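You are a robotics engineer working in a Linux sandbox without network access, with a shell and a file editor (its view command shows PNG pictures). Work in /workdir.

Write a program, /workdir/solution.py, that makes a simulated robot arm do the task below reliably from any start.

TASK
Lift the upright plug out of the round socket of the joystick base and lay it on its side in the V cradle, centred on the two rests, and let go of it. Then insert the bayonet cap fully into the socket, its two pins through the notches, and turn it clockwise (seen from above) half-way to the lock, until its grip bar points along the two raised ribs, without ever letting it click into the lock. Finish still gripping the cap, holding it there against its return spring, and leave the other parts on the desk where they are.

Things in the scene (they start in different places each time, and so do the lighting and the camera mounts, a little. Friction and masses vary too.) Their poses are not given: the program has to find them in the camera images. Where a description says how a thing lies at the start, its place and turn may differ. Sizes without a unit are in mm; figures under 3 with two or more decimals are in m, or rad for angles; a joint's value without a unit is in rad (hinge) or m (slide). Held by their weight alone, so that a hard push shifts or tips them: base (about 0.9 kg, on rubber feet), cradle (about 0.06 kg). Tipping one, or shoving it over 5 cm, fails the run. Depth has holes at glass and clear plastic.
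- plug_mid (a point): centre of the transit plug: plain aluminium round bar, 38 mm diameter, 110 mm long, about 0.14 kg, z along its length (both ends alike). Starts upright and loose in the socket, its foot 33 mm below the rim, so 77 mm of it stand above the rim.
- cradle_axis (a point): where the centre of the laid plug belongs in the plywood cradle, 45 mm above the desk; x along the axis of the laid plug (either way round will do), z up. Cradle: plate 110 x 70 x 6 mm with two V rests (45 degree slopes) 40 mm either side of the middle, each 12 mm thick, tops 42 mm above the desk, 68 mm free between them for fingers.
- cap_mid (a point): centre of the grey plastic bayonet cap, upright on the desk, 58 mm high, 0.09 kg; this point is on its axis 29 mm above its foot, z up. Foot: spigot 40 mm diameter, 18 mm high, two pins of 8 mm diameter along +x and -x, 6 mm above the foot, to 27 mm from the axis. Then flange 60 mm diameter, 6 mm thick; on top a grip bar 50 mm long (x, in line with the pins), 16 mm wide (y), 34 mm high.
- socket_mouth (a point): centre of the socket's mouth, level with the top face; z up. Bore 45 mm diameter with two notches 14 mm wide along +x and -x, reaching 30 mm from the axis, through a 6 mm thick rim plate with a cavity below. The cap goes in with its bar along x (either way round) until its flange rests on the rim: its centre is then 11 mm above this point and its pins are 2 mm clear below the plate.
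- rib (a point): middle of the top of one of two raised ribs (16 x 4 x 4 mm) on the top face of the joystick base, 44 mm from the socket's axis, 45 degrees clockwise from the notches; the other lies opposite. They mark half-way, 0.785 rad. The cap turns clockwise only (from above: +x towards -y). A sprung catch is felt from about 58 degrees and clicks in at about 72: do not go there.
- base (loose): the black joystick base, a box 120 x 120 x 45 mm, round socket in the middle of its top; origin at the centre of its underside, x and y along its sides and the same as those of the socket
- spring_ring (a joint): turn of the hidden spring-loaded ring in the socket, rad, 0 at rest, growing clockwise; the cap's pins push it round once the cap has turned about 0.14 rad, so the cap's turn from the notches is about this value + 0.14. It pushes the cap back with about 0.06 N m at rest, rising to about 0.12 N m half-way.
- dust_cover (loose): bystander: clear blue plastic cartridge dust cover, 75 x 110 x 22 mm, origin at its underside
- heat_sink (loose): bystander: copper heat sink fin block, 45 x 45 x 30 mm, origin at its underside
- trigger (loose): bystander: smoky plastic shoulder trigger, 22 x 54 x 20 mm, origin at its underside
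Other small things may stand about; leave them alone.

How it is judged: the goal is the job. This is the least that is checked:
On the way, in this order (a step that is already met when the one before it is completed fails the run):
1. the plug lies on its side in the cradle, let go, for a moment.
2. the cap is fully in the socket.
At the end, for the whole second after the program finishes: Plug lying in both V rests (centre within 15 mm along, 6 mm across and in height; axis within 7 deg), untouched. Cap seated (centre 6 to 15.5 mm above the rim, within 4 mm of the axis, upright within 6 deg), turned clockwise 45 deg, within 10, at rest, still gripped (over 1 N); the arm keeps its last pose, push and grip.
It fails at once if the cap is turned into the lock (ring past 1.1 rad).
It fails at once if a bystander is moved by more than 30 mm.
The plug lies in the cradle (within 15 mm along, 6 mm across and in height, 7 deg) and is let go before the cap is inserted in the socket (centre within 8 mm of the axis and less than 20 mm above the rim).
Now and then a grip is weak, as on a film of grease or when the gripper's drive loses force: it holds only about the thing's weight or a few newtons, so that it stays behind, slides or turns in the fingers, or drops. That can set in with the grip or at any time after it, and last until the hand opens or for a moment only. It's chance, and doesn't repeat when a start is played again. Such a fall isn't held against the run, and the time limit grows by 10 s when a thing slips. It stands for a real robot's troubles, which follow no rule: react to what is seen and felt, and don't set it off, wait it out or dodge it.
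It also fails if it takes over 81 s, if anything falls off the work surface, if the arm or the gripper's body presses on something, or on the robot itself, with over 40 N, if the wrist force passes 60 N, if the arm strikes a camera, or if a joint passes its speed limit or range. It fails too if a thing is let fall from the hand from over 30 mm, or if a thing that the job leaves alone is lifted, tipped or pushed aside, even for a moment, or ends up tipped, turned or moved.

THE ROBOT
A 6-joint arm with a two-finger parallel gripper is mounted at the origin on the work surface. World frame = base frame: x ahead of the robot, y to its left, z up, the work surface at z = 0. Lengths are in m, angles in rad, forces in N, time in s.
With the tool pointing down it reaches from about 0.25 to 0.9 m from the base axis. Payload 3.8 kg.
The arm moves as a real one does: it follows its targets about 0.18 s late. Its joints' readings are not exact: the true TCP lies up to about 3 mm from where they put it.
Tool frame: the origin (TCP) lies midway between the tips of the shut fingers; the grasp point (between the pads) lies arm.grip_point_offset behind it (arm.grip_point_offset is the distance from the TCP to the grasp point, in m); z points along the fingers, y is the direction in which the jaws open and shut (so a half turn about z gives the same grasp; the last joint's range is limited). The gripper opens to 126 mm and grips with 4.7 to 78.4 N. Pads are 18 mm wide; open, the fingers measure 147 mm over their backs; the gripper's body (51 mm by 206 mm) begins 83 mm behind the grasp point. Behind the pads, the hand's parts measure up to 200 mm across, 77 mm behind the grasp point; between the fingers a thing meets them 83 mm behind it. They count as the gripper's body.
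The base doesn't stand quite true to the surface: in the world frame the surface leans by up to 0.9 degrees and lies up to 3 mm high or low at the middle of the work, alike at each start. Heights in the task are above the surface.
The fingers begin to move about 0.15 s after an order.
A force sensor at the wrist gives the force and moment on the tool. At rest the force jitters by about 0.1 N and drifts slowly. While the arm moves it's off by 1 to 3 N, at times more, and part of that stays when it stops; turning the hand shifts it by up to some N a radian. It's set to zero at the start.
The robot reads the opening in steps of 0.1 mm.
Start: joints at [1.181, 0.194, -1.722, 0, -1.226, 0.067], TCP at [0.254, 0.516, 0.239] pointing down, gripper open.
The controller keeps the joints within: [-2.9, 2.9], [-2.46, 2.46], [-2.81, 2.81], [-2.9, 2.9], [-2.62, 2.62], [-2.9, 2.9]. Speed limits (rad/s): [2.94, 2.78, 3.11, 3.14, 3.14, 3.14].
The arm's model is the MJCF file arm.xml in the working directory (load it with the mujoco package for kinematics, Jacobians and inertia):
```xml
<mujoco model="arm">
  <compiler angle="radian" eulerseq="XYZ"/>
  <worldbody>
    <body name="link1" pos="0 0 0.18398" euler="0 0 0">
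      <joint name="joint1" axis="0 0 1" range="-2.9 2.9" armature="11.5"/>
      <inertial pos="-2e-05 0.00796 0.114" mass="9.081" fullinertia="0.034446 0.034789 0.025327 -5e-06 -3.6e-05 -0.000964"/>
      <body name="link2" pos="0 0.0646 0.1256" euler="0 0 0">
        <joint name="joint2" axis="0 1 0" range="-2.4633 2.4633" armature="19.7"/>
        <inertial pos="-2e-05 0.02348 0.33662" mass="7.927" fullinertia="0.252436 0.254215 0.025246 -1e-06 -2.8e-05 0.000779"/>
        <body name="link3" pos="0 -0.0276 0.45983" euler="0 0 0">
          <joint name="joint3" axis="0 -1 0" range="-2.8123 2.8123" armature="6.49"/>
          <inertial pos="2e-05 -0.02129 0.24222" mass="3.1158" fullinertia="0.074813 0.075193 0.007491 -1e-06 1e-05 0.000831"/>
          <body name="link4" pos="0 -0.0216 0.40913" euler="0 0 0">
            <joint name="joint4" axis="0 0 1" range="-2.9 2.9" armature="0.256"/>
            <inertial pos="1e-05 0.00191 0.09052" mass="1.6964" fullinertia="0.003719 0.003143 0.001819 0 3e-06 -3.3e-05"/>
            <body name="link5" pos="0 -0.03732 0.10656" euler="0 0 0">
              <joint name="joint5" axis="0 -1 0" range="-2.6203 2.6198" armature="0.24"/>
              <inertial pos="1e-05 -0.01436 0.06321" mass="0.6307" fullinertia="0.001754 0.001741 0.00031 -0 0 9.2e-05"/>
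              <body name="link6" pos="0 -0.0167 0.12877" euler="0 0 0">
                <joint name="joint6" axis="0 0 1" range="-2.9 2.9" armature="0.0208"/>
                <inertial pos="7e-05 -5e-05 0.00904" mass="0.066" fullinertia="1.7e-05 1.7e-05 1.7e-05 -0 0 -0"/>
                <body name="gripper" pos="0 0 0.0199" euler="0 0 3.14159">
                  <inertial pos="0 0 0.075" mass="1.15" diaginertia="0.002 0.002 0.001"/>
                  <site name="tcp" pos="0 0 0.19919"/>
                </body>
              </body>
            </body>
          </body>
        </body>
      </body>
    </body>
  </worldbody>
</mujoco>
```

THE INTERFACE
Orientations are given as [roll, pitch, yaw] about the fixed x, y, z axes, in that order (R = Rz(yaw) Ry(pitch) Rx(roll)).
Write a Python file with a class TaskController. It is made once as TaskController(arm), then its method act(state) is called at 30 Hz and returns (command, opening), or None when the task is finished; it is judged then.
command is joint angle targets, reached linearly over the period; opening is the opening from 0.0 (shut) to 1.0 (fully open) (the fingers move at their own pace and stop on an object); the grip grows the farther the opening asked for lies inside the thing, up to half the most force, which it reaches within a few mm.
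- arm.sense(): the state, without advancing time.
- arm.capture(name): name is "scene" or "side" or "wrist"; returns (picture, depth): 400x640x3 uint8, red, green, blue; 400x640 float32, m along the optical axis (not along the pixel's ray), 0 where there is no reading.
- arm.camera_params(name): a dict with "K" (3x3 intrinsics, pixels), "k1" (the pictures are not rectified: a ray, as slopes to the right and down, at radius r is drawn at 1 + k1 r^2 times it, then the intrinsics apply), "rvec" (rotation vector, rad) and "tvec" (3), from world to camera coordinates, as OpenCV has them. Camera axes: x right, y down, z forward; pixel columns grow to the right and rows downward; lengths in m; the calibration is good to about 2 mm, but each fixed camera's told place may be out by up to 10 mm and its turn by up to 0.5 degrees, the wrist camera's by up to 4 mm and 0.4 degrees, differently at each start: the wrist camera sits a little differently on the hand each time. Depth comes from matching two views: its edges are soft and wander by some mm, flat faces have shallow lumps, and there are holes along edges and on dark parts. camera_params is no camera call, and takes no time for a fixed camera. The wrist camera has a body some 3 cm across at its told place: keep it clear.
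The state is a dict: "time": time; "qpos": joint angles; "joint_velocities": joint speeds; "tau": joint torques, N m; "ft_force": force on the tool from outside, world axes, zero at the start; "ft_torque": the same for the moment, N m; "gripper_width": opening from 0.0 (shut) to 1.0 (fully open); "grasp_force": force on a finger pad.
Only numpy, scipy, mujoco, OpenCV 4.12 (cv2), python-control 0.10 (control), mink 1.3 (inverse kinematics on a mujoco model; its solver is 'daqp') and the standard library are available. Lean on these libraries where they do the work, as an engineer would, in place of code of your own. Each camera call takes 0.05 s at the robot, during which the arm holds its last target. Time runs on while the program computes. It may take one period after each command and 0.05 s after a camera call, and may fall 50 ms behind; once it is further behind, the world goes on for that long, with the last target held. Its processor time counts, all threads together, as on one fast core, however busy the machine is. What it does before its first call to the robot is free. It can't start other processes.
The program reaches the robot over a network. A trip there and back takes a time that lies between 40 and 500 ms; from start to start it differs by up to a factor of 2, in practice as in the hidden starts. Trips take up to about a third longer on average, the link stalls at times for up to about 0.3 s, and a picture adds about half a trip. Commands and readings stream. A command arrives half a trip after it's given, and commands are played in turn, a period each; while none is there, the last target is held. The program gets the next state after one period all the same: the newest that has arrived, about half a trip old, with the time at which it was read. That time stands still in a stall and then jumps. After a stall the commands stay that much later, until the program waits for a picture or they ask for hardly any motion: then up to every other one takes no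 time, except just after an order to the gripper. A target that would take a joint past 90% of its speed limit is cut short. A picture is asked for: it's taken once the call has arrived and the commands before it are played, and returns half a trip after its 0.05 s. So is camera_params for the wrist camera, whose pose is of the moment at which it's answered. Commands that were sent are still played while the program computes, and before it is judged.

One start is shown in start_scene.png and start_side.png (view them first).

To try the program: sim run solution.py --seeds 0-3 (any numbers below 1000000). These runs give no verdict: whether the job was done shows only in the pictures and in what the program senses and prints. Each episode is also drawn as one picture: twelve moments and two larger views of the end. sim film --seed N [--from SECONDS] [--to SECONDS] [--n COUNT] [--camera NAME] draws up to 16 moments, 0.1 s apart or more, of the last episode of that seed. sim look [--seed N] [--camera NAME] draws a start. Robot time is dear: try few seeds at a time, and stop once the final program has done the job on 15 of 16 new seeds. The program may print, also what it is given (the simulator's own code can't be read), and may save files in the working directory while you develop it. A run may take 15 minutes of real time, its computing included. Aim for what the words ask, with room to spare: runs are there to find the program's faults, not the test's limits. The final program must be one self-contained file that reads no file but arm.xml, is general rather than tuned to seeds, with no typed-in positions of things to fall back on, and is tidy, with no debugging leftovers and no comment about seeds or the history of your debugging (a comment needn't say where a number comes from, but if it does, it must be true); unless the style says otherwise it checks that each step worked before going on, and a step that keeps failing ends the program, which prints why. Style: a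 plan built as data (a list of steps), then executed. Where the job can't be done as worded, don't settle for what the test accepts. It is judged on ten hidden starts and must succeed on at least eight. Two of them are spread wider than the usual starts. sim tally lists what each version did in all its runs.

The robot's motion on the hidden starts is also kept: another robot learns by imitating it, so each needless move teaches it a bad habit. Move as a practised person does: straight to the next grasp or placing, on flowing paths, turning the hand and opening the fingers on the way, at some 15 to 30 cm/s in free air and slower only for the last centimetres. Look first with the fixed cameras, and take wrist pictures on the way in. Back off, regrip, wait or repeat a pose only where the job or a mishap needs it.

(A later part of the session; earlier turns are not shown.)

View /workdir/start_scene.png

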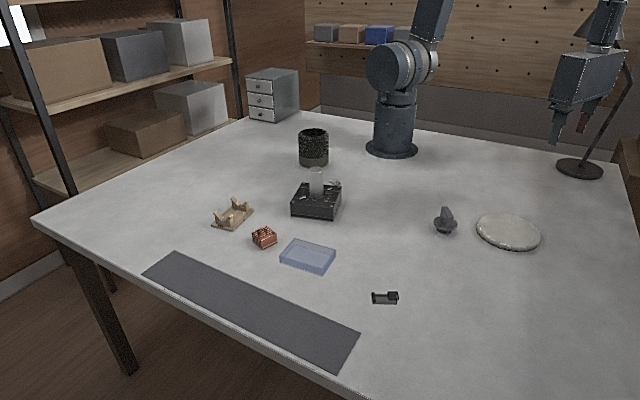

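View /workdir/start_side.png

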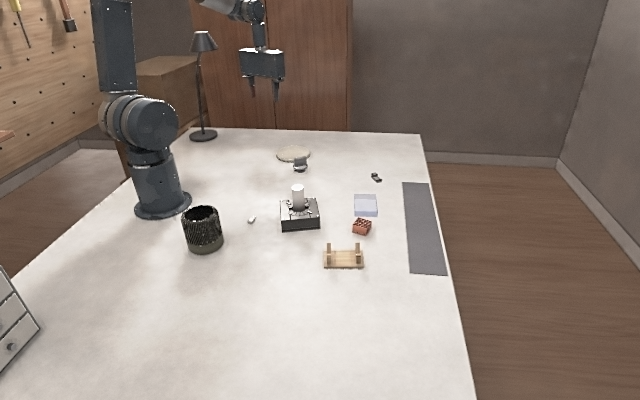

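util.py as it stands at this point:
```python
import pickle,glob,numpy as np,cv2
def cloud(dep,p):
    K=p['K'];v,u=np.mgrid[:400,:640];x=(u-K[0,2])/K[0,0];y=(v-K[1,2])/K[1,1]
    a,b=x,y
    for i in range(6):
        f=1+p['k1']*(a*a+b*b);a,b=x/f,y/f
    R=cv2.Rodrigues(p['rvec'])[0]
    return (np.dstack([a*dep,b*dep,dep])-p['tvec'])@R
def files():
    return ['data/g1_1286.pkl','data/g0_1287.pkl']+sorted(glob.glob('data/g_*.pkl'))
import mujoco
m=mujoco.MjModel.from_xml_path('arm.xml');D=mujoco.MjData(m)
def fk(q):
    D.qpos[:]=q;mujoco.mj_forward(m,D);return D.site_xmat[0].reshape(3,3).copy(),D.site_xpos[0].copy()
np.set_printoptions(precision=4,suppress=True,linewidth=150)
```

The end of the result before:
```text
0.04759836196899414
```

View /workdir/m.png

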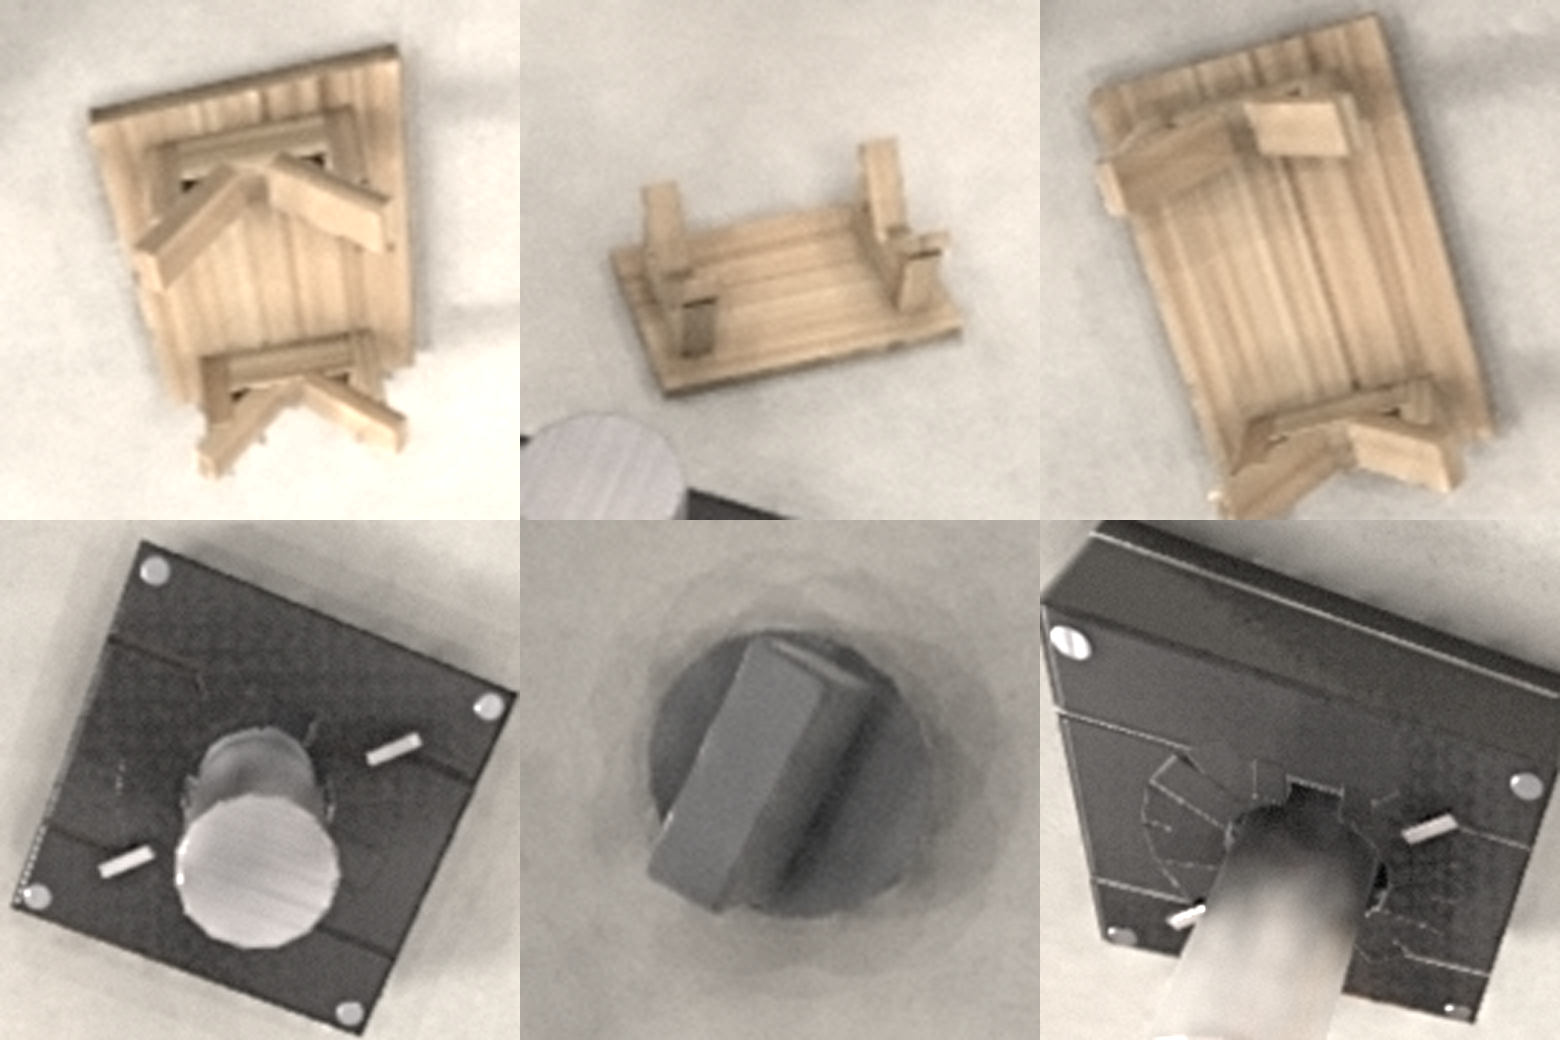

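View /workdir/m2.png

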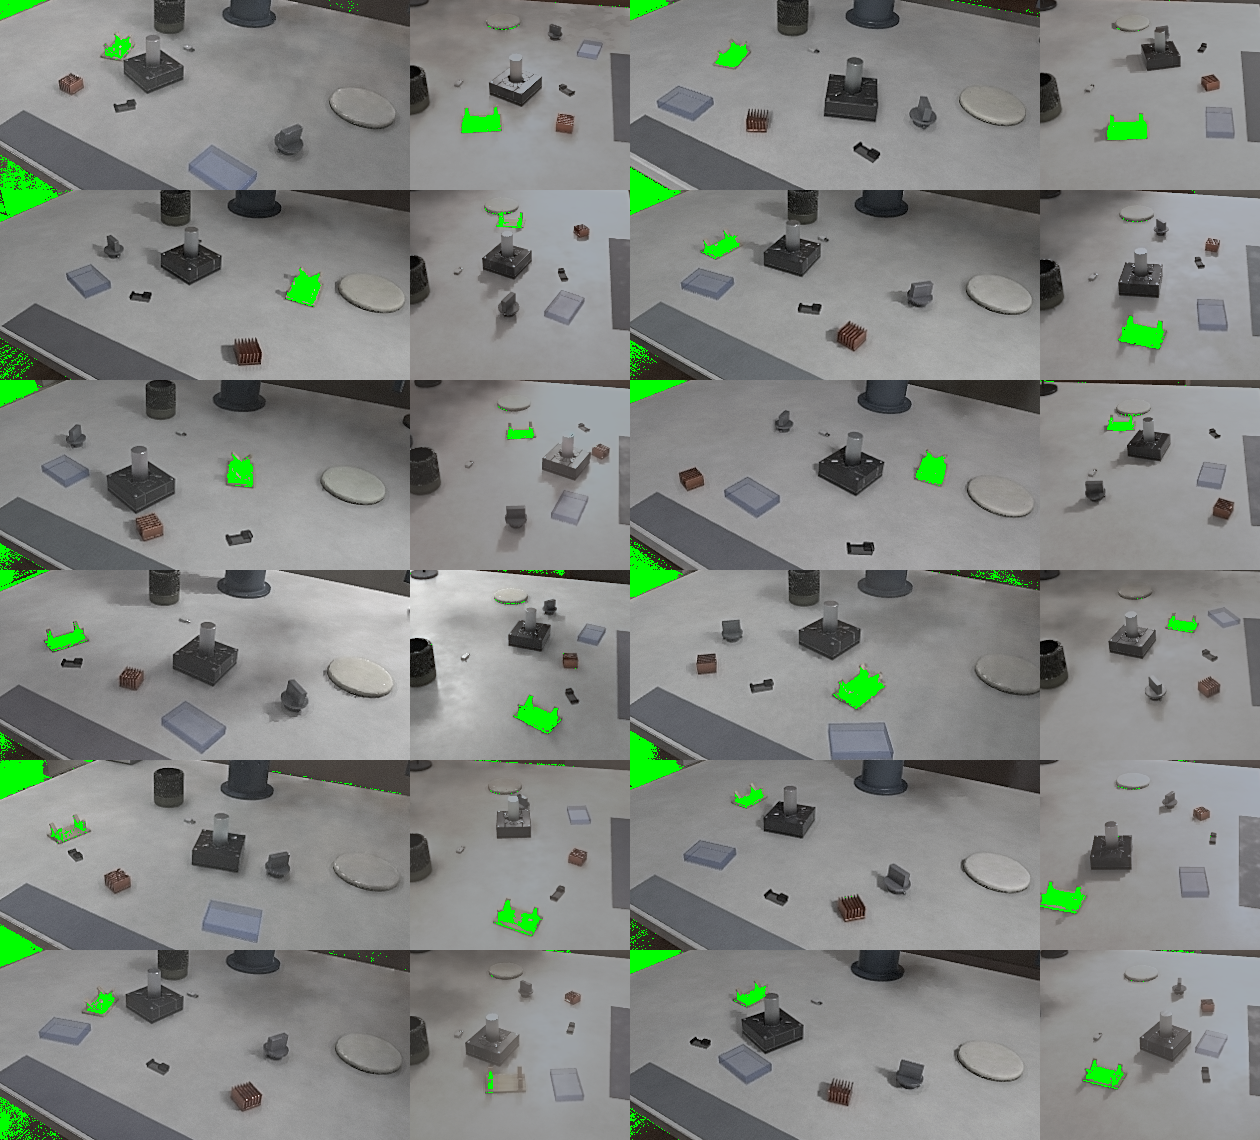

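```bash
cd /workdir; cat > solution.py <<'E'
"""Move the transit plug from the socket to the cradle, then insert the cap and turn it half-way.

The job is the list PLAN at the end of the file. Each step is a generator that yields once per
control period and raises Mishap when its check fails; the step's remedy then runs and the plan
resumes at the step it names.

Poses are 4x4 matrices. The "hand" frame is the tool frame moved back to the grasp point.
"""
import itertools
from collections import Counter, deque
from dataclasses import dataclass
from typing import Callable

import cv2
import mink
import mujoco
import numpy as np
from numpy.linalg import inv, norm
from scipy import ndimage
from scipy.optimize import least_squares
from scipy.spatial import cKDTree
from scipy.spatial.transform import Rotation

# Robot
PERIOD = 1 / 30
JOINT_SPEED = 0.55 * np.array([2.94, 2.78, 3.11, 3.14, 3.14, 3.14])
FULL_OPENING = 0.126
READY_OPENING = 0.064
SQUEEZE = 0.012             # how far inside a thing the fingers are sent
FIRM_GRIP = 20.0            # N on a pad

# Motion, m/s and rad/s
FAST, NEAR, SLOW, ENTER, TOUCH = 0.28, 0.15, 0.06, 0.025, 0.008
SWING, TWIST = 1.3, 0.7
BLEND = np.hanning(15)[1:-1] / np.hanning(15).sum()     # rounds corners, starts and stops
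CLEARANCE = 0.015

# Parts
PLUG_RADIUS, PLUG_HALF_LENGTH = 0.019, 0.055
PLUG_OVER_RIM = 0.022       # centre of the plug standing in the socket
CAP_OVER_DESK, CAP_OVER_RIM = 0.029, 0.011
CAP_GRIP_HEIGHT = 0.014     # grasp point above the cap's centre
SPIGOT_LENGTH = 0.018
BASE_HALF_SIDE, RIM_HEIGHT = 0.060, 0.045
CRADLE_HEIGHT = 0.045
HALF_WAY = -np.pi / 4       # clockwise seen from above

MAX_FAILURES = 4            # of one step


class Mishap(Exception):
    """A step's check failed."""


# ---------------------------------------------------------------------------------- geometry

def pose(position=(0, 0, 0), rotvec=(0, 0, 0)):
    result = np.eye(4)
    result[:3, :3] = cv2.Rodrigues(np.array(rotvec, float))[0]
    result[:3, 3] = position
    return result


def shift(x=0.0, y=0.0, z=0.0):
    return pose((x, y, z))


def spin(x=0.0, y=0.0, z=0.0):
    return pose(rotvec=(x, y, z))


def upright(position, yaw):
    return pose(position, (0, 0, yaw))


def hand_pose(position, azimuth, tilt):
    """Hand with level jaws, its camera side towards azimuth, pointing that way by tilt."""
    return upright(position, azimuth) @ spin(y=-tilt) @ spin(x=np.pi)


def heading(frame, axis=0):
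    return np.arctan2(frame[1, axis], frame[0, axis])


def lean(frame):
    return np.arccos(np.clip(frame[2, 2], -1, 1))


def to_world(frame, points):
    return points @ frame[:3, :3].T + frame[:3, 3]


def to_local(frame, points):
    return (points - frame[:3, 3]) @ frame[:3, :3]


def between(start, end, stride, angle_stride):
    """Evenly spaced poses on the straight way from start (left out) to end."""
    way = end[:3, 3] - start[:3, 3]
    turn = Rotation.from_matrix(start[:3, :3].T @ end[:3, :3]).as_rotvec()
    count = int(max(norm(way) / stride, norm(turn) / angle_stride)) + 1
    poses = [shift(*way * k / count) @ start @ spin(*turn * k / count) for k in range(1, count + 1)]
    return poses, norm(way) / count, norm(turn) / count


def thin(points, count):
    return points[np.linspace(0, len(points) - 1, min(count, len(points))).astype(int)]


# Shapes are signed distance functions of points in the part's own frame.

def excess_distance(excess):
    return norm(np.maximum(excess, 0), axis=1) + np.minimum(excess.max(axis=1), 0)


def box(points, centre, half):
    return excess_distance(np.abs(points - centre) - half)


def cylinder(points, radius, low, high):
    return excess_distance(np.c_[np.hypot(points[:, 0], points[:, 1]) - radius,
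                                 np.abs(points[:, 2] - (low + high) / 2) - (high - low) / 2])


def plug_shape(points):
    return cylinder(points, PLUG_RADIUS, -PLUG_HALF_LENGTH, PLUG_HALF_LENGTH)


def cap_shape(points):
    return np.min([cylinder(points, 0.020, -0.029, -0.008),
                   box(points, (0, 0, -0.023), (0.027, 0.004, 0.004)),
                   cylinder(points, 0.030, -0.011, -0.005),
                   box(points, (0, 0, 0.0105), (0.025, 0.008, 0.0185))], axis=0)


def base_shape(points):
    """Origin at the socket's mouth."""
    block = box(points, (0, 0, -RIM_HEIGHT / 2), (BASE_HALF_SIDE, BASE_HALF_SIDE, RIM_HEIGHT / 2))
    return np.maximum(block, -cylinder(points, 0.0225, -0.033, 0.1))


def cradle_shape(points):
    """Origin at the centre of the laid plug. Each rest is two slanted boards on a block."""
    x, y, z = np.abs(points[:, 0]), np.abs(points[:, 1]), points[:, 2]
    quarter = np.c_[x, y, z]
    slanted = np.c_[x, (y + z) / np.sqrt(2), (y - z) / np.sqrt(2)]
    return np.min([box(quarter, (0, 0, -0.042), (0.055, 0.035, 0.003)),
                   box(quarter, (0.040, 0, -0.036), (0.006, 0.024, 0.005)),
                   box(slanted, (0.040, -0.002, PLUG_RADIUS + 0.004), (0.006, 0.017, 0.004))], axis=0)


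def finger_shape(points, opening):
    return box(np.c_[points[:, 0], np.abs(points[:, 1]), points[:, 2]],
               (0, opening / 2 + 0.006, -0.036), (0.011, 0.006, 0.048))


def hand_body_shape(points):
    """The gripper's body, the wrist camera and the wrist."""
    return np.min([box(points, (0, 0, -0.135), (0.026, 0.103, 0.058)),
                   box(points, (0.050, 0, -0.175), (0.040, 0.020, 0.025)),
                   cylinder(points, 0.055, -0.400, -0.190)], axis=0)


@dataclass
class Thing:
    name: str
    shape: Callable
    size: tuple                 # half extents about the origin
    width: float = 0.0          # between the fingers, as gripped
    pose: np.ndarray = None     # in the world
    held: np.ndarray = None     # in the hand frame, while gripped
    grip: np.ndarray = None     # chosen hand pose, in the thing's frame

    def __post_init__(self):
        grid = np.array(list(itertools.product(*(np.linspace(-h, h, 11) for h in self.size))))
        self.bulk = thin(grid[self.shape(grid) < 0.001], 150)

    def distance(self, points):
        return self.shape(to_local(self.pose, points))


# -------------------------------------------------------------------------------- perception

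ANY_WAY, ON_DESK, IN_JAWS = [0, 1, 2, 3, 4, 5], [0, 1, 5], [0, 2, 4]    # of x, y, z, rx, ry, rz


def fit(shape, guess, points, free=ANY_WAY, gates=(0.015, 0.004), noise=0.001, count=500):
    """Robustly fit a shape to the points near it, moving it along and about its own free axes."""
    def moved(values):
        step = np.zeros(6)
        step[free] = values
        return guess @ pose(step[:3], step[3:] / 0.04)

    for gate in gates:
        near = thin(points[np.abs(shape(to_local(guess, points))) < gate], count)
        if len(near) < 15:
            break
        guess = moved(least_squares(lambda v: np.r_[shape(to_local(moved(v), near)), 0.1 * v],
                                    np.zeros(len(free)), loss="soft_l1", f_scale=noise,
                                    x_scale=0.005, max_nfev=10, ftol=1e-3).x)
    return guess


def agreement(shape, frame, points, tolerance=0.002):
    """Share of the points that lie on the shape."""
    return np.mean(np.abs(shape(to_local(frame, points))) < tolerance) if len(points) else 0.0


def best_fit(shape, guesses, points, tolerance, **options):
    fits = [fit(shape, guess, points, **options) for guess in guesses]
    return min(fits, key=lambda f: np.minimum(np.abs(shape(to_local(f, points))), tolerance).sum())


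def densest(points, radius):
    """Middle of the densest patch of the points, seen from above."""
    points = thin(points, 1500)
    tree = cKDTree(points[:, :2])
    counts = tree.query_ball_point(points[:, :2], radius, return_length=True)
    return points[tree.query_ball_point(points[counts.argmax(), :2], radius)].mean(axis=0)


def around(points, centre, radius):
    return points[norm(points[:, :2] - centre[:2], axis=1) < radius]


def desk_heights(points):
    """Heights of the points above the plane of the desk, which most of them lie on."""
    terms = np.c_[points[:, :2], np.ones(len(points))]
    sample = thin(np.c_[terms, points[:, 2]], 4000)
    plane = np.zeros(3)
    for gate in (0.025, 0.010, 0.005):
        flat = sample[np.abs(sample[:, 3] - sample[:, :3] @ plane) < gate]
        if len(flat) > 100:
            plane = np.linalg.lstsq(flat[:, :3], flat[:, 3], rcond=None)[0]
    return points[:, 2] - terms @ plane


class Camera:
    def __init__(self, arm, name):
        self.arm, self.name = arm, name
        params = arm.camera_params(name)
        self.pose = inv(pose(np.ravel(params["tvec"]), np.ravel(params["rvec"])))
        matrix = np.asarray(params["K"])
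        rows, columns = np.mgrid[:400, :640].astype(np.float32)
        drawn = np.dstack([columns - matrix[0, 2], rows - matrix[1, 2]]) / matrix.diagonal()[:2]
        slopes = drawn = drawn.astype(np.float32)
        for _ in range(3):
            slopes = drawn / (1 + params["k1"] * (slopes[..., :1] ** 2 + slopes[..., 1:] ** 2))
        self.rays = np.dstack([slopes, np.ones_like(rows)]).astype(np.float32)

    def capture(self):
        """Colours, points in the camera frame, and where depth is there and clear of edges."""
        colour, depth = self.arm.capture(self.name)
        depth = cv2.medianBlur(np.asarray(depth, np.float32), 3)
        jump = cv2.morphologyEx(depth, cv2.MORPH_GRADIENT, np.ones((3, 3), np.uint8))
        return colour, self.rays * depth[..., None], (depth > 0) & (jump < 0.04 * depth)

    def desk_points(self):
        """Points over the desk within the arm's reach, z being their height, and their colours."""
        colour, cloud, clear = self.capture()
        points, colour = to_world(self.pose, cloud[clear]), colour[clear]
        radius = np.hypot(points[:, 0], points[:, 1])
        keep = (points[:, 0] > 0.1) & (radius > 0.19) & (radius < 0.95) & (np.abs(points[:, 2]) < 0.2)
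        points, colour = points[keep], colour[keep]
        points[:, 2] = desk_heights(points)
        return points[points[:, 2] > -0.01], colour[points[:, 2] > -0.01]


class WristView:
    """One wrist picture. Its points are those around the fingers, raised above the desk."""

    def __init__(self, picture, hand, mount, opening):
        self.colour, self.cloud, clear = picture
        self.hand, self.camera = hand, hand @ mount
        in_hand = to_world(mount, self.cloud[::2, ::2][clear[::2, ::2]])
        in_hand = in_hand[(in_hand[:, 2] > -0.07) & (in_hand[:, 2] < 0.4)]
        own = in_hand[:, 2] < 0.025
        own[own] = finger_shape(in_hand[own], opening) < 0.004
        points = to_world(hand, in_hand[~own])
        heights = desk_heights(points)
        self.points, self.heights = points[heights > 0.004], heights[heights > 0.004]

    def top_outline(self, frame, reach):
        """Points, in the frame, where its z = 0 face ends and something lower begins."""
        eye = inv(frame) @ self.camera
        cloud = cv2.transform(self.cloud, eye[:3])
        seen = self.cloud[..., 2] > 0
        top = seen & (np.abs(cloud[..., 2]) < 0.003) & (np.abs(cloud[..., :2]).max(axis=2) < reach)
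        top = cv2.morphologyEx(top.astype(np.uint8), cv2.MORPH_OPEN, np.ones((3, 3), np.uint8))

        def beside(mask, pixels):
            return cv2.dilate(mask.astype(np.uint8), np.ones((pixels, pixels), np.uint8)) > 0

        edge = (top > 0) & beside(top == 0, 3) & beside(seen & (cloud[..., 2] < -0.004), 9)
        edge &= ~beside(seen & (cloud[..., 2] > 0.008), 11)
        rays = cloud[edge] - eye[:3, 3]
        return (eye[:3, 3] - rays * eye[2, 3] / rays[:, 2:])[:, :2]


def pad_offset(picture, mount, opening):
    """Where along the jaws the wrist camera sees the middle between the two open pads."""
    _, cloud, clear = picture
    points = to_world(mount, cloud[clear & (cloud[..., 2] < 0.2)])
    points = points[(np.abs(points[:, 0]) < 0.004) & (np.abs(points[:, 2] + 0.012) < 0.014)]
    faces = [points[np.abs(points[:, 1] - side * opening / 2) < 0.008, 1] for side in (1, -1)]
    if min(map(len, faces)) < 10:
        raise Mishap("the pads are not seen")
    return np.mean([np.median(face) for face in faces])


def coarse_base(points):
    top = points[np.abs(points[:, 2] - RIM_HEIGHT) < 0.008]
    if len(top) < 50:
        raise Mishap("the base is not seen")
    centre = densest(top, 0.075)
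    near = around(points[(points[:, 2] > 0.012) & (points[:, 2] < 0.055)], centre, 0.1)
    guesses = [upright((*centre[:2], RIM_HEIGHT), yaw) for yaw in np.radians([-30, 0, 30])]
    return best_fit(base_shape, guesses, near, 0.006, free=ON_DESK, gates=(0.02,), noise=0.002, count=300)


def coarse_cradle(points, colours):
    """The patch of plywood colour, fitted for the two rests."""
    desk = np.median(colours[::20], axis=0)
    hue, saturation, value = cv2.cvtColor((colours / desk)[None].astype(np.float32), cv2.COLOR_RGB2HSV)[0].T
    wood = points[(hue > 22) & (hue < 55) & (saturation > 0.15) & (value > 0.35) & (points[:, 2] < 0.05)]
    rests = wood[wood[:, 2] > 0.018]
    if len(rests) < 15:
        raise Mishap("the cradle is not seen")
    wood = around(wood, densest(rests, 0.1), 0.1)
    centre = densest(wood, 0.08)
    near = np.vstack([around(wood, centre, 0.08), around(points[points[:, 2] > 0.012], centre, 0.07)])
    guesses = [upright((*centre[:2], CRADLE_HEIGHT), yaw) for yaw in np.radians([-60, -30, 0, 30, 60, 90])]
    return best_fit(cradle_shape, guesses, near, 0.008, free=ON_DESK, gates=(0.025,), noise=0.003, count=300)


def coarse_cap(raised):
    """Of the things as tall as the cap, the one most like it."""
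    tall = raised[raised[:, 2] > 0.04]
    found = []
    while len(tall) > 5 and len(found) < 4:
        centre = densest(tall, 0.035)
        tall = tall[norm(tall[:, :2] - centre[:2], axis=1) > 0.05]
        near = around(raised, centre, 0.045)
        if np.mean(near[:, 2] > 0.07) > 0.05:
            continue
        guesses = [upright((*centre[:2], CAP_OVER_DESK), yaw) for yaw in np.radians([-45, 0, 45, 90])]
        frame = best_fit(cap_shape, guesses, near, 0.006, free=ON_DESK, gates=(0.02,), noise=0.002, count=200)
        found.append((agreement(cap_shape, frame, near, 0.004) ** 4 * min(len(near), 100), frame))
    if not found:
        raise Mishap("the cap is not seen")
    return max(found, key=lambda entry: entry[0])[1]


def measure_socket(view, guess):
    """Pose of the socket's mouth, x along the notches, from the base's top face and its edges."""
    near = around(view.points, guess[:3, 3], 0.11)
    frame = fit(base_shape, guess, near)
    edge = view.top_outline(frame, 0.075)
    edge = np.c_[edge, np.zeros(len(edge))][np.abs(edge).max(axis=1) > 0.05]
    if len(edge) < 100:
        raise Mishap("the base's edges are not seen")

    def misfit(values):
        x, y, yaw, blur = values
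        square = np.abs(to_local(upright((x, y, 0), yaw), edge)[:, :2]).max(axis=1)
        return np.r_[square - BASE_HALF_SIDE + blur, blur - 0.001]

    x, y, yaw, _ = least_squares(misfit, np.zeros(4), loss="cauchy", f_scale=0.001,
                                 x_scale=[0.002, 0.002, 0.03, 0.002], max_nfev=20).x
    frame = frame @ upright((x, y, 0), yaw)
    return max((frame, frame @ spin(z=np.pi / 2)), key=lambda f: notch_evidence(view, f))


def notch_evidence(view, frame):
    """How much there is of ribs, and how little of top face, where ribs and notches belong."""
    points = to_local(frame, around(view.points, frame[:3, 3], 0.06))
    points = points[points[:, 2] < 0.007]
    along_ribs = np.abs(to_local(spin(z=HALF_WAY), points))
    ribs = points[(np.abs(along_ribs[:, 0] - 0.044) < 0.007) & (along_ribs[:, 1] < 0.003), 2]
    notches = points[(np.abs(np.abs(points[:, 0]) - 0.026) < 0.003) & (np.abs(points[:, 1]) < 0.005), 2]
    return np.sum(ribs) / (len(ribs) + 3) + 0.002 * np.mean(np.r_[notches > -0.002, 0.5]) * -1


def identify(thing, points):
    """Pose of a thing that may lie any way, from points of it alone, and their agreement."""
    middle = points.mean(axis=0) - (0, 0, 0.01)
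    rests = [spin(), spin(y=np.pi / 2)] + ([spin(x=2.1)] if thing.name == "cap" else [])
    guesses = [upright(middle, yaw) @ rest for rest in rests for yaw in np.arange(6) * np.pi / 3 + 0.2]
    frame = best_fit(thing.shape, guesses, thin(points, 300), 0.004, gates=(0.05, 0.01), count=120)
    frame = fit(thing.shape, frame, points)
    return frame, agreement(thing.shape, frame, points)


# ------------------------------------------------------------------------------------ motion

class Kinematics:
    def __init__(self, grip_point_offset):
        model = mujoco.MjModel.from_xml_path("arm.xml")
        self.configuration = mink.Configuration(model)
        self.task = mink.FrameTask("tcp", "site", position_cost=1.0, orientation_cost=0.3)
        self.limits = model.jnt_range.copy()
        self.to_tcp = shift(z=grip_point_offset)

    def hand(self, joints):
        self.configuration.data.qpos[:] = joints
        self.configuration.update()
        return self.configuration.get_transform_frame_to_world("tcp", "site").as_matrix() @ inv(self.to_tcp)

    def solve(self, hand, joints):
        """Joints for a hand pose close to the given ones, or None if the arm is ill at ease there."""
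        self.configuration.update(joints)
        self.task.set_target(mink.SE3.from_matrix(hand @ self.to_tcp))
        for _ in range(8):
            step = mink.solve_ik(self.configuration, [self.task], 1.0, "daqp", damping=1e-6, limits=[])
            joints = joints + step
            if np.any(joints < self.limits[:, 0] + 0.05) or np.any(joints > self.limits[:, 1] - 0.05):
                return None
            self.configuration.update(joints)
            if np.abs(step).max() < 0.002:
                wrist = self.configuration.data.body("link5").xpos
                at_ease = joints[2] < -0.3 and -2.3 < joints[4] < -0.25 and np.hypot(*wrist[:2]) > 0.24
                return joints if at_ease else None
        return None

    def rehearse(self, joints, poses):
        """Final joints and effort of going through the poses; the effort is infinite if it can't be."""
        effort, start = 0.0, self.hand(joints)
        for end in poses:
            for hand in between(start, end, 0.15, 0.4)[0]:
                before, joints = joints, self.solve(hand, joints)
                if joints is None:
                    return before, np.inf
                effort += norm((joints - before) * (1.5, 1.5, 1.5, 1, 1, 0.7))
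            start = end
        cramped = max(0.7 + joints[4], 0) + max(0.7 + joints[2], 0) + max(abs(joints[5]) - 2.4, 0)
        return joints, effort + 4 * cramped

    def trajectory(self, joints, legs, swing):
        """Joint targets, one per period, flowing along straight legs given as (end pose, speed)."""
        times, knots, start = [0.0], [joints], self.hand(joints)
        for end, speed in legs:
            poses, stride, angle = between(start, end, 0.02, 0.1)
            for hand in poses:
                joints = self.solve(hand, joints)
                if joints is None:
                    raise Mishap("the way is out of the arm's reach")
                joint_time = (np.abs(joints - knots[-1]) / JOINT_SPEED).max()
                times.append(times[-1] + max(stride / speed, angle / swing, joint_time, 1e-4))
                knots.append(joints)
            start = end
        ticks = np.arange(-len(BLEND) + 2, times[-1] / PERIOD + len(BLEND)) * PERIOD
        return np.transpose([np.convolve(np.interp(ticks, times, values), BLEND, "valid")
                             for values in np.transpose(knots)])


class Robot:
    """The arm's targets and readings, and the basic moves as generators."""

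    def __init__(self, arm, kinematics):
        self.arm, self.kinematics = arm, kinematics
        self.camera = Camera(arm, "wrist")
        self.state = arm.sense()
        self.joints = np.array(self.state["qpos"], float)
        self.opening = FULL_OPENING
        self.mount = inv(self.hand) @ self.camera.pose
        self.mount_checked = False
        self.forces = deque(maxlen=8)

    def update(self, state):
        self.state = state
        self.forces.append(state["ft_force"])

    @property
    def hand(self):
        """Where the hand has been sent."""
        return self.kinematics.hand(self.joints)

    @property
    def sensed_hand(self):
        return self.kinematics.hand(self.state["qpos"])

    @property
    def width(self):
        return self.state["gripper_width"] * FULL_OPENING

    def force(self, readings):
        return np.mean(list(self.forces)[-readings:], axis=0)

    def wait(self, seconds, until=lambda: False):
        for _ in range(round(seconds / PERIOD)):
            if until():
                return True
            yield
        return False

    def move(self, legs, until=lambda: False, swing=SWING):
        """Follow the legs. Brakes and returns True as soon as until() holds."""
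        step = np.zeros(6)
        for joints in self.kinematics.trajectory(self.joints, legs, swing):
            if until():
                while np.abs(step).max() > 0.002:
                    step *= 0.7
                    self.joints = self.joints + step
                    yield
                return True
            step, self.joints = joints - self.joints, joints
            yield
        return False

    def lower(self, legs, threshold):
        """Follow legs that lead down to a contact, and stay where it is felt. True if it was."""
        unloaded, start = self.force(8), self.hand[2, 3]
        feel_below = legs[0][0][2, 3] + 0.002 if len(legs) > 1 else start

        def touched():
            nonlocal unloaded
            load = self.force(2) - unloaded
            if self.sensed_hand[2, 3] > feel_below and norm(load) < 3 * threshold:
                unloaded = self.force(4)
                return False
            return load[2] > threshold or norm(load) > 3 * threshold

        if (yield from self.move(legs, touched)) or (yield from self.wait(0.4, touched)):
            self.joints = np.array(self.state["qpos"], float)
            return True
        return False

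    def look(self, settle=0.2):
        """Take a wrist picture as the hand comes to rest."""
        for _ in range(3):
            yield from self.wait(settle)
            picture = self.camera.capture()
            self.state = self.arm.sense()
            ahead = self.kinematics.hand(self.state["qpos"] + 0.05 * self.state["joint_velocities"])
            if norm((ahead - self.sensed_hand)[:3, 3]) < 0.001:
                break
        if not self.mount_checked:
            self.mount = shift(y=-pad_offset(picture, self.mount, self.width)) @ self.mount
            self.mount_checked = True
        return WristView(picture, self.sensed_hand, self.mount, self.width)

    def open(self):
        gripping = self.width
        self.opening = max(READY_OPENING, gripping + 0.02) if self.opening < gripping else READY_OPENING
        yield from self.wait(1.5, lambda: self.width > min(gripping + 0.004, self.opening - 0.002))

    def close(self, width):
        """Grip a thing of the given width, once more if the grip comes out weak."""
        for _ in range(3):
            self.opening = width - SQUEEZE
            yield from self.wait(1.2, lambda: self.grips(width) or self.width < width - 0.005)
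            if self.grips(width):
                return
            if abs(self.width - width) > 0.005:
                raise Mishap(f"the fingers stopped at {self.width * 1000:.0f} mm")
            print("weak grip: gripping again")
            yield from self.open()
        raise Mishap("the grip stays weak")

    def grips(self, width):
        return self.state["grasp_force"] > FIRM_GRIP and abs(self.width - width) < 0.002


# --------------------------------------------------------------------------------------- job

class Job:
    """What is known about the desk, and the actions that the plan is made of."""

    def __init__(self, robot):
        self.robot, self.kinematics = robot, robot.kinematics
        self.cameras = [Camera(robot.arm, name) for name in ("scene", "side")]
        self.plug = Thing("plug", plug_shape, (PLUG_RADIUS, PLUG_RADIUS, PLUG_HALF_LENGTH))
        self.cap = Thing("cap", cap_shape, (0.030, 0.030, 0.029))
        self.base = Thing("base", base_shape, (BASE_HALF_SIDE, BASE_HALF_SIDE, RIM_HEIGHT))
        self.cradle = Thing("cradle", cradle_shape, (0.055, 0.035, CRADLE_HEIGHT))
        self.things = (self.plug, self.cap, self.base, self.cradle)
        self.clutter = np.empty((0, 3))
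        self.lay_pose = None

    # Planning

    def obstacles(self, *ignored):
        return np.vstack([self.clutter] + [to_world(thing.pose, thing.bulk) for thing in self.things
                                           if thing.held is None and not any(thing is t for t in ignored)])

    def clearance(self, hand, obstacles):
        points = to_local(hand, obstacles)
        gaps = [hand_body_shape(points), finger_shape(points, READY_OPENING)]
        gaps += [thing.shape(to_local(thing.held, points)) for thing in self.things if thing.held is not None]
        return np.min(gaps)

    def room_at(self, hand, *touched):
        """Whether the hand fits at a pose where its fingers work close to the given things."""
        corners = np.array(list(itertools.product((-0.026, 0.026), (-0.103, 0.103), (-0.077,))))
        return (self.clearance(hand, self.obstacles(*touched)) > 0.004
                and hand_body_shape(to_local(hand, self.obstacles())).min() > CLEARANCE
                and to_world(hand, corners)[:, 2].min() > 0.035)

    def route(self, start, end):
        """Legs through free air: straight if that is clear, else arching over what is in the way."""
        obstacles = self.obstacles()
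        needed = min(CLEARANCE, *(self.clearance(hand, obstacles) - 0.002 for hand in (start, end)))
        poses = [start] + between(start, end, 0.02, 0.1)[0]
        for rise in (0.0, 0.03, 0.06, 0.1, 0.15):
            arch = [shift(z=rise) @ poses[len(poses) * k // 5] for k in (1, 4) if rise] + [end]
            if all(self.clearance(hand, obstacles) > needed for a, b in zip([start] + arch, arch)
                   for hand in between(a, b, 0.025, 0.25)[0]):
                break
        return [(hand, FAST) for hand in arch]

    def lay_poses(self, held):
        """Hand poses that put the plug, held so, on the cradle's axis."""
        x, _, z = held[:3, 2]
        tilt = np.arctan2(z * np.copysign(1, x), abs(x))
        if abs(tilt) > np.radians(58):
            return []
        hands = [hand_pose(self.cradle.pose[:3, 3], heading(self.cradle.pose) + flip, tilt) @ shift(*-held[:3, 3])
                 for flip in (0, np.pi)]
        return [hand for hand in hands if self.room_at(hand, self.plug, self.cradle)]

    def seat_poses(self, held):
        """Hand poses that put the cap, held so, fully into the socket."""
        return [self.base.pose @ upright((0, 0, CAP_OVER_RIM), flip) @ inv(held) for flip in (0, np.pi)]

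    def plug_grips(self):
        """An upright plug is gripped at a slant, so that the opposite slant lays it down."""
        frame = self.plug.pose
        if lean(frame) < np.radians(35):
            return [(frame @ hand_pose((0, 0, 0.006), azimuth, tilt), 2 * PLUG_RADIUS)
                    for azimuth in np.radians(np.arange(0, 360, 24)) for tilt in np.radians([47, 56])]
        return [(hand_pose(frame[:3, 3], heading(frame, 2) + flip, tilt), 2 * PLUG_RADIUS)
                for flip in (0, np.pi) for tilt in np.radians([-25, 0, 25])]

    def cap_grips(self):
        """An upright cap is gripped by its bar, a toppled one across its flange, to stand it up."""
        frame = self.cap.pose
        if lean(frame) < np.radians(35):
            return [(frame @ hand_pose((0, 0, CAP_GRIP_HEIGHT), flip, 0), 0.016) for flip in (0, np.pi)]
        flange = to_world(frame, np.array([0, 0, -0.008]))
        return [(hand_pose(flange, heading(frame, 2) + np.pi, share * lean(frame)), 0.060) for share in (0.45, 0.55)] + [
            (hand_pose(flange, heading(frame, 2), -share * lean(frame)), 0.060) for share in (0.45, 0.55)]

    def choose_grip(self, thing, joints):
        """The grip that takes least effort, counting the way on to where the thing is to go."""
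        options = []
        for hand, width in self.plug_grips() if thing is self.plug else self.cap_grips():
            reached, effort = self.kinematics.rehearse(joints, [hand])
            if np.isinf(effort) or not self.room_at(hand, thing, self.base, self.cradle):
                continue
            held = inv(hand) @ thing.pose
            if thing is self.plug:
                onward = [[shift(z=0.09) @ hand, end] for end in self.lay_poses(held)]
            elif lean(thing.pose) < np.radians(35):
                onward = [[end, end @ spin(z=-HALF_WAY)] for end in self.seat_poses(held)]
            else:
                onward = [self.stand_poses(thing, hand, held)]
            effort += min((self.kinematics.rehearse(reached, poses)[1] for poses in onward), default=np.inf)
            options.append((effort, hand, width))
        effort, hand, thing.width = min(options, key=lambda option: option[0], default=(np.inf, None, 0))
        if np.isinf(effort):
            raise Mishap(f"there is no way to grip the {thing.name}")
        thing.grip = inv(thing.pose) @ hand
        return hand

    def easiest(self, options, start=()):
        """Of several lists of poses, the one that is easiest to go through from here."""
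        efforts = [self.kinematics.rehearse(self.robot.joints, [*start, *poses])[1] for poses in options]
        if np.isinf(min(efforts, default=np.inf)):
            raise Mishap("the arm can't get there with the thing held as it is")
        return options[int(np.argmin(efforts))]

    def stand_poses(self, thing, hand, held):
        """Hand poses that lift a held thing and stand it upright on the nearest free spot."""
        x, _, z = held[:3, 2] * (np.sign(-held[2, 2]) if thing is self.plug else 1)
        obstacles = cKDTree(self.obstacles(thing)[:, :2])
        steps = np.arange(-0.24, 0.25, 0.03)
        spots = hand[:2, 3] + np.array(sorted(itertools.product(steps, steps), key=norm))
        for spot in spots[(obstacles.query(spots)[0] > 0.075) & (np.abs(norm(spots, axis=1) - 0.55) < 0.15)]:
            end = hand_pose((*spot, thing.size[2]), heading(hand, 1) + np.pi / 2, np.arctan2(x, -z))
            end = end @ shift(*-held[:3, 3])
            if self.room_at(end, thing):
                return [shift(z=0.05) @ hand, shift(z=0.06) @ end, end]
        raise Mishap(f"there is no room to put the {thing.name} down")

    # Sensing

    def unexplained(self, thing, points, margin):
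        """The points that belong to nothing but, perhaps, the given thing."""
        for other in self.things:
            if other is not thing:
                points = points[other.distance(points) > margin]
        if len(self.clutter):
            points = points[cKDTree(self.clutter).query(points, distance_upper_bound=0.02)[0] > 0.018]
        return points

    def settle_pose(self, thing, frame):
        """Record a measured pose; the plug's ends are alike, so its z is made to point up."""
        thing.pose = frame @ spin(x=np.pi) if thing is self.plug and frame[2, 2] < 0 else frame

    def measure(self, thing, view):
        """Correct the pose of a thing that is about where it is expected."""
        points = around(view.points, thing.pose[:3, 3], norm(thing.size) + 0.02)
        points = self.unexplained(thing, points, 0.008)
        frame = fit(thing.shape, thing.pose, points, gates=(0.025, 0.01, 0.004))
        if len(points) < 60 or agreement(thing.shape, frame, points) < 0.7:
            raise Mishap(f"the {thing.name} is not where it was expected")
        self.settle_pose(thing, frame)

    def measure_held(self, thing, view):
        """Correct the pose in the hand of a thing that may have slid or turned between the pads."""
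        points = to_local(view.hand, view.points)
        points = points[(norm(points, axis=1) < 0.1) & (np.abs(points[:, 1]) < thing.size[1] + 0.002)]
        for other in (self.base, self.cradle):
            points = points[other.distance(to_world(view.hand, points)) > 0.012]
        if len(points) < 60:
            raise Mishap(f"the {thing.name} is not in the hand")

        def as_held(offsets):
            return thing.shape(to_local(thing.held, offsets))

        slip = fit(as_held, np.eye(4), points, IN_JAWS, gates=(0.03, 0.004))
        if agreement(as_held, slip, points) < 0.85:
            guesses = [spin(y=angle) @ shift(*thing.held[:3, 2] * -slide)
                       for angle in np.radians([-60, -30, 0, 30, 60]) for slide in (0, 0.025)]
            slip = best_fit(as_held, [slip] + guesses, points, 0.004, free=IN_JAWS, gates=(0.05, 0.005), count=200)
        thing.held = slip @ thing.held
        thing.pose = view.hand @ thing.held
        if agreement(as_held, slip, points) < 0.6:
            raise Mishap(f"the {thing.name} is askew in the hand")

    def carry(self, thing, legs):
        if (yield from self.robot.move(legs, lambda: self.robot.width < thing.width - 0.005)):
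            raise Mishap(f"the {thing.name} slipped out of the fingers")

    def cap_in_socket(self):
        """Whether the cap's recorded pose is fully in the socket."""
        frame = inv(self.base.pose) @ self.cap.pose
        return norm(frame[:2, 3]) < 0.005 and abs(frame[2, 3] - CAP_OVER_RIM) < 0.0025 and lean(frame) < 0.08

    # Steps

    def survey(self):
        """Find everything roughly with the fixed cameras, which the base brings into line."""
        clouds = [camera.desk_points() for camera in self.cameras]
        bases = [coarse_base(points) for points, _ in clouds]
        middle = np.mean([frame[:3, 3] for frame in bases], axis=0)
        if norm(bases[0][:3, 3] - middle) > 0.025:
            raise Mishap("the fixed cameras disagree about the base")
        for camera, (points, _), frame in zip(self.cameras, clouds, bases):
            points += middle - frame[:3, 3]
            camera.pose = shift(*middle - frame[:3, 3]) @ camera.pose
        points, colours = (np.vstack(part) for part in zip(*clouds))
        self.base.pose = upright(middle, heading(bases[0]))
        self.plug.pose = upright(middle + (0, 0, PLUG_OVER_RIM), 0)
        self.cradle.pose = coarse_cradle(points, colours)
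        raised = points[points[:, 2] > 0.012]
        for thing in (self.base, self.plug, self.cradle):
            raised = raised[thing.distance(raised) > 0.02]
        self.cap.pose = coarse_cap(raised)
        cells, counts = np.unique(np.round(raised[self.cap.distance(raised) > 0.02] / 0.012), axis=0,
                                  return_counts=True)
        self.clutter = cells[counts > 1] * 0.012
        yield

    def approach(self, name):
        """Go to just short of a grip on the thing, and measure the thing from there."""
        thing, robot = getattr(self, name), self.robot
        start, legs = robot.hand, []
        if self.clearance(start, self.obstacles()) < CLEARANCE:
            start = shift(z=0.025) @ start @ shift(z=-0.035)
            legs = [(start, NEAR)]
        else:
            robot.opening = READY_OPENING
        grip = self.choose_grip(thing, robot.joints)
        viewpoint = grip @ shift(z=-0.075)
        way = (start - viewpoint)[:3, 3] * (1, 1, 0)
        viewpoint = shift(*way * min(0.03 / max(norm(way), 1e-6), 1)) @ viewpoint
        yield from robot.move(legs + self.route(start, viewpoint))
        view = yield from robot.look()
        if thing is self.plug and self.plug.distance(self.base.pose[None, :3, 3])[0] < 0:
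            self.base.pose = measure_socket(view, self.base.pose)
        self.measure(thing, view)

    def grip(self, name):
        thing, robot = getattr(self, name), self.robot
        planned = robot.hand
        grips = self.plug_grips() if thing is self.plug else self.cap_grips()
        hand, thing.width = max(grips, key=lambda grip: np.trace(planned[:3, :3].T @ grip[0][:3, :3]))
        robot.opening = max(READY_OPENING, thing.width + 0.025)
        yield from robot.move([(hand @ shift(z=-0.04), NEAR), (hand @ shift(z=-0.012), NEAR), (hand, SLOW)])
        yield from robot.close(thing.width)
        thing.held = inv(hand) @ thing.pose
        thing.held[1, 3] = 0
        x, _, z = thing.held[:3, 2]
        thing.held = pose(thing.held[:3, 3], (0, np.arctan2(x, z), 0))

    def carry_plug(self):
        """Draw the plug out, turn it level on the way, and look at it and the cradle together."""
        robot, plug = self.robot, self.plug
        start = robot.hand
        lifted = shift(z=0.09) @ start
        lay, = self.easiest([[hand] for hand in self.lay_poses(plug.held)], [lifted])
        across = self.cradle.pose[:3, 1]
        viewpoint = shift(*across * np.copysign(0.065, across @ (start - lay)[:3, 3]) + (0, 0, 0.075)) @ lay
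        yield from self.carry(plug, [(shift(z=0.03) @ start, NEAR), (lifted, FAST)] + self.route(lifted, viewpoint))
        view = yield from robot.look()
        self.measure_held(plug, view)
        self.measure(self.cradle, view)
        self.cradle.pose = upright(self.cradle.pose[:3, 3], heading(self.cradle.pose))

    def lay_plug(self):
        robot, plug = self.robot, self.plug
        lay, = self.easiest([[hand] for hand in self.lay_poses(plug.held)])
        yield from robot.move([(shift(z=0.04) @ lay, NEAR), (shift(z=0.012) @ lay, NEAR), (shift(z=0.001) @ lay, ENTER)])
        plug.pose, plug.held = robot.hand @ plug.held, None
        yield from robot.open()
        view = yield from robot.look(settle=0)
        self.measure(plug, view)
        laid = inv(self.cradle.pose) @ plug.pose
        if np.any(np.abs(laid[:3, 3]) > (0.009, 0.005, 0.004)) or abs(laid[0, 2]) < np.cos(np.radians(5)):
            raise Mishap("the plug does not lie centred in both rests")

    def carry_cap(self):
        """Bring the cap to just short of the socket, and look at both together."""
        robot, cap = self.robot, self.cap
        if self.cap_in_socket():
            return
        start = robot.hand
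        lifted = shift(z=0.04) @ start
        seat, _ = self.easiest([[hand, hand @ spin(z=-HALF_WAY)] for hand in self.seat_poses(cap.held)])
        viewpoint = seat @ shift(-0.025, np.clip((inv(seat) @ start)[1, 3], -0.04, 0.04), -0.05)
        yield from self.carry(cap, [(lifted, NEAR)] + self.route(lifted, viewpoint))
        view = yield from robot.look()
        self.measure_held(cap, view)
        self.base.pose = measure_socket(view, self.base.pose)

    def insert_cap(self):
        robot, cap = self.robot, self.cap
        if self.cap_in_socket():
            return
        seat, _ = self.easiest([[hand, hand @ spin(z=-HALF_WAY)] for hand in self.seat_poses(cap.held)])
        felt = yield from robot.lower([(shift(z=SPIGOT_LENGTH + 0.014) @ seat, SLOW * 2),
                                       (shift(z=SPIGOT_LENGTH + 0.004) @ seat, SLOW),
                                       (shift(z=0.003) @ seat, ENTER),
                                       (shift(z=-0.003) @ seat, TOUCH)], threshold=3.0)
        cap.pose = robot.hand @ cap.held
        if not (felt and self.cap_in_socket()):
            raise Mishap("the cap did not go fully in")

    def turn_cap(self):
        robot, cap = self.robot, self.cap
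        frame = robot.hand @ cap.held
        turned = heading(inv(self.base.pose) @ frame)
        remaining = HALF_WAY - ((turned + np.pi / 2) % np.pi - np.pi / 2)
        legs = [(frame @ spin(z=remaining * share) @ inv(cap.held), SLOW) for share in (0.25, 0.5, 0.75, 1)]
        yield from robot.move(legs, swing=TWIST)
        view = yield from robot.look()


@dataclass(frozen=True)
class Step:
    name: str
    action: Callable
    arguments: tuple = ()


PLAN = [
    Step("survey the desk", Job.survey),
    Step("approach the plug", Job.approach, ("plug",)),
    Step("grip the plug", Job.grip, ("plug",)),
    Step("carry the plug", Job.carry_plug),
    Step("lay the plug", Job.lay_plug),
    Step("approach the cap", Job.approach, ("cap",)),
    Step("grip the cap", Job.grip, ("cap",)),
    Step("carry the cap", Job.carry_cap),
    Step("insert the cap", Job.insert_cap),
    Step("turn the cap", Job.turn_cap),
]


class TaskController:
    def __init__(self, arm):
        self.robot = Robot(arm, Kinematics(arm.grip_point_offset))
        self.job = Job(self.robot)
        self.program = self.execute(PLAN)

    def execute(self, plan):
        for step in plan:
            try:
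                yield from step.action(self.job, *step.arguments)
                print(f"{self.robot.state['time']:5.1f} s  done: {step.name}")
            except Mishap as e:
                print(step.name, e)
                return

    def act(self, state):
        self.robot.update(state)
        try:
            next(self.program)
        except StopIteration:
            return None
        return self.robot.joints, float(np.clip(self.robot.opening / FULL_OPENING, 0, 1))
E
cat > off.py <<'E'
from util import *
import solution as S, time
st0=pickle.load(open('data/g0_1287.pkl','rb'))
class Arm:
    grip_point_offset=.0115
    def __init__(s,d): s.d={**st0,**d}
    def sense(s): return s.d['state']
    def capture(s,n): return s.d[n][:2]
    def camera_params(s,n): return s.d[n][2]
if __name__=='__main__':
  for f in files():
    t=time.process_time();c=S.TaskController(Arm(pickle.load(open(f,'rb'))));j=c.job;t1=time.process_time()
    list(j.survey());t2=time.process_time()
    g=j.choose_grip(j.plug,c.robot.joints);t3=time.process_time()
    q=j.kinematics.rehearse(c.robot.joints,[g])[0]
    print(' '.join(f'{t.name} {t.pose[:2,3].round(3)} {np.degrees(S.heading(t.pose)):.0f}' for t in j.things[1:]),len(j.clutter),'az %.0f tilt %.0f'%(np.degrees(S.heading(g)),180-np.degrees(S.lean(g))),q.round(1),np.round([t1-t,t2-t1,t3-t2],2))
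E
OMP_NUM_THREADS=1 python off.py
```

```text
Traceback (most recent call last):
  File "/workdir/off.py", line 14, in <module>
    g=j.choose_grip(j.plug,c.robot.joints);t3=time.process_time()
  File "/workdir/solution.py", line 661, in choose_grip
    raise Mishap(f"there is no way to grip the {thing.name}")
solution.Mishap: there is no way to grip the plug
```

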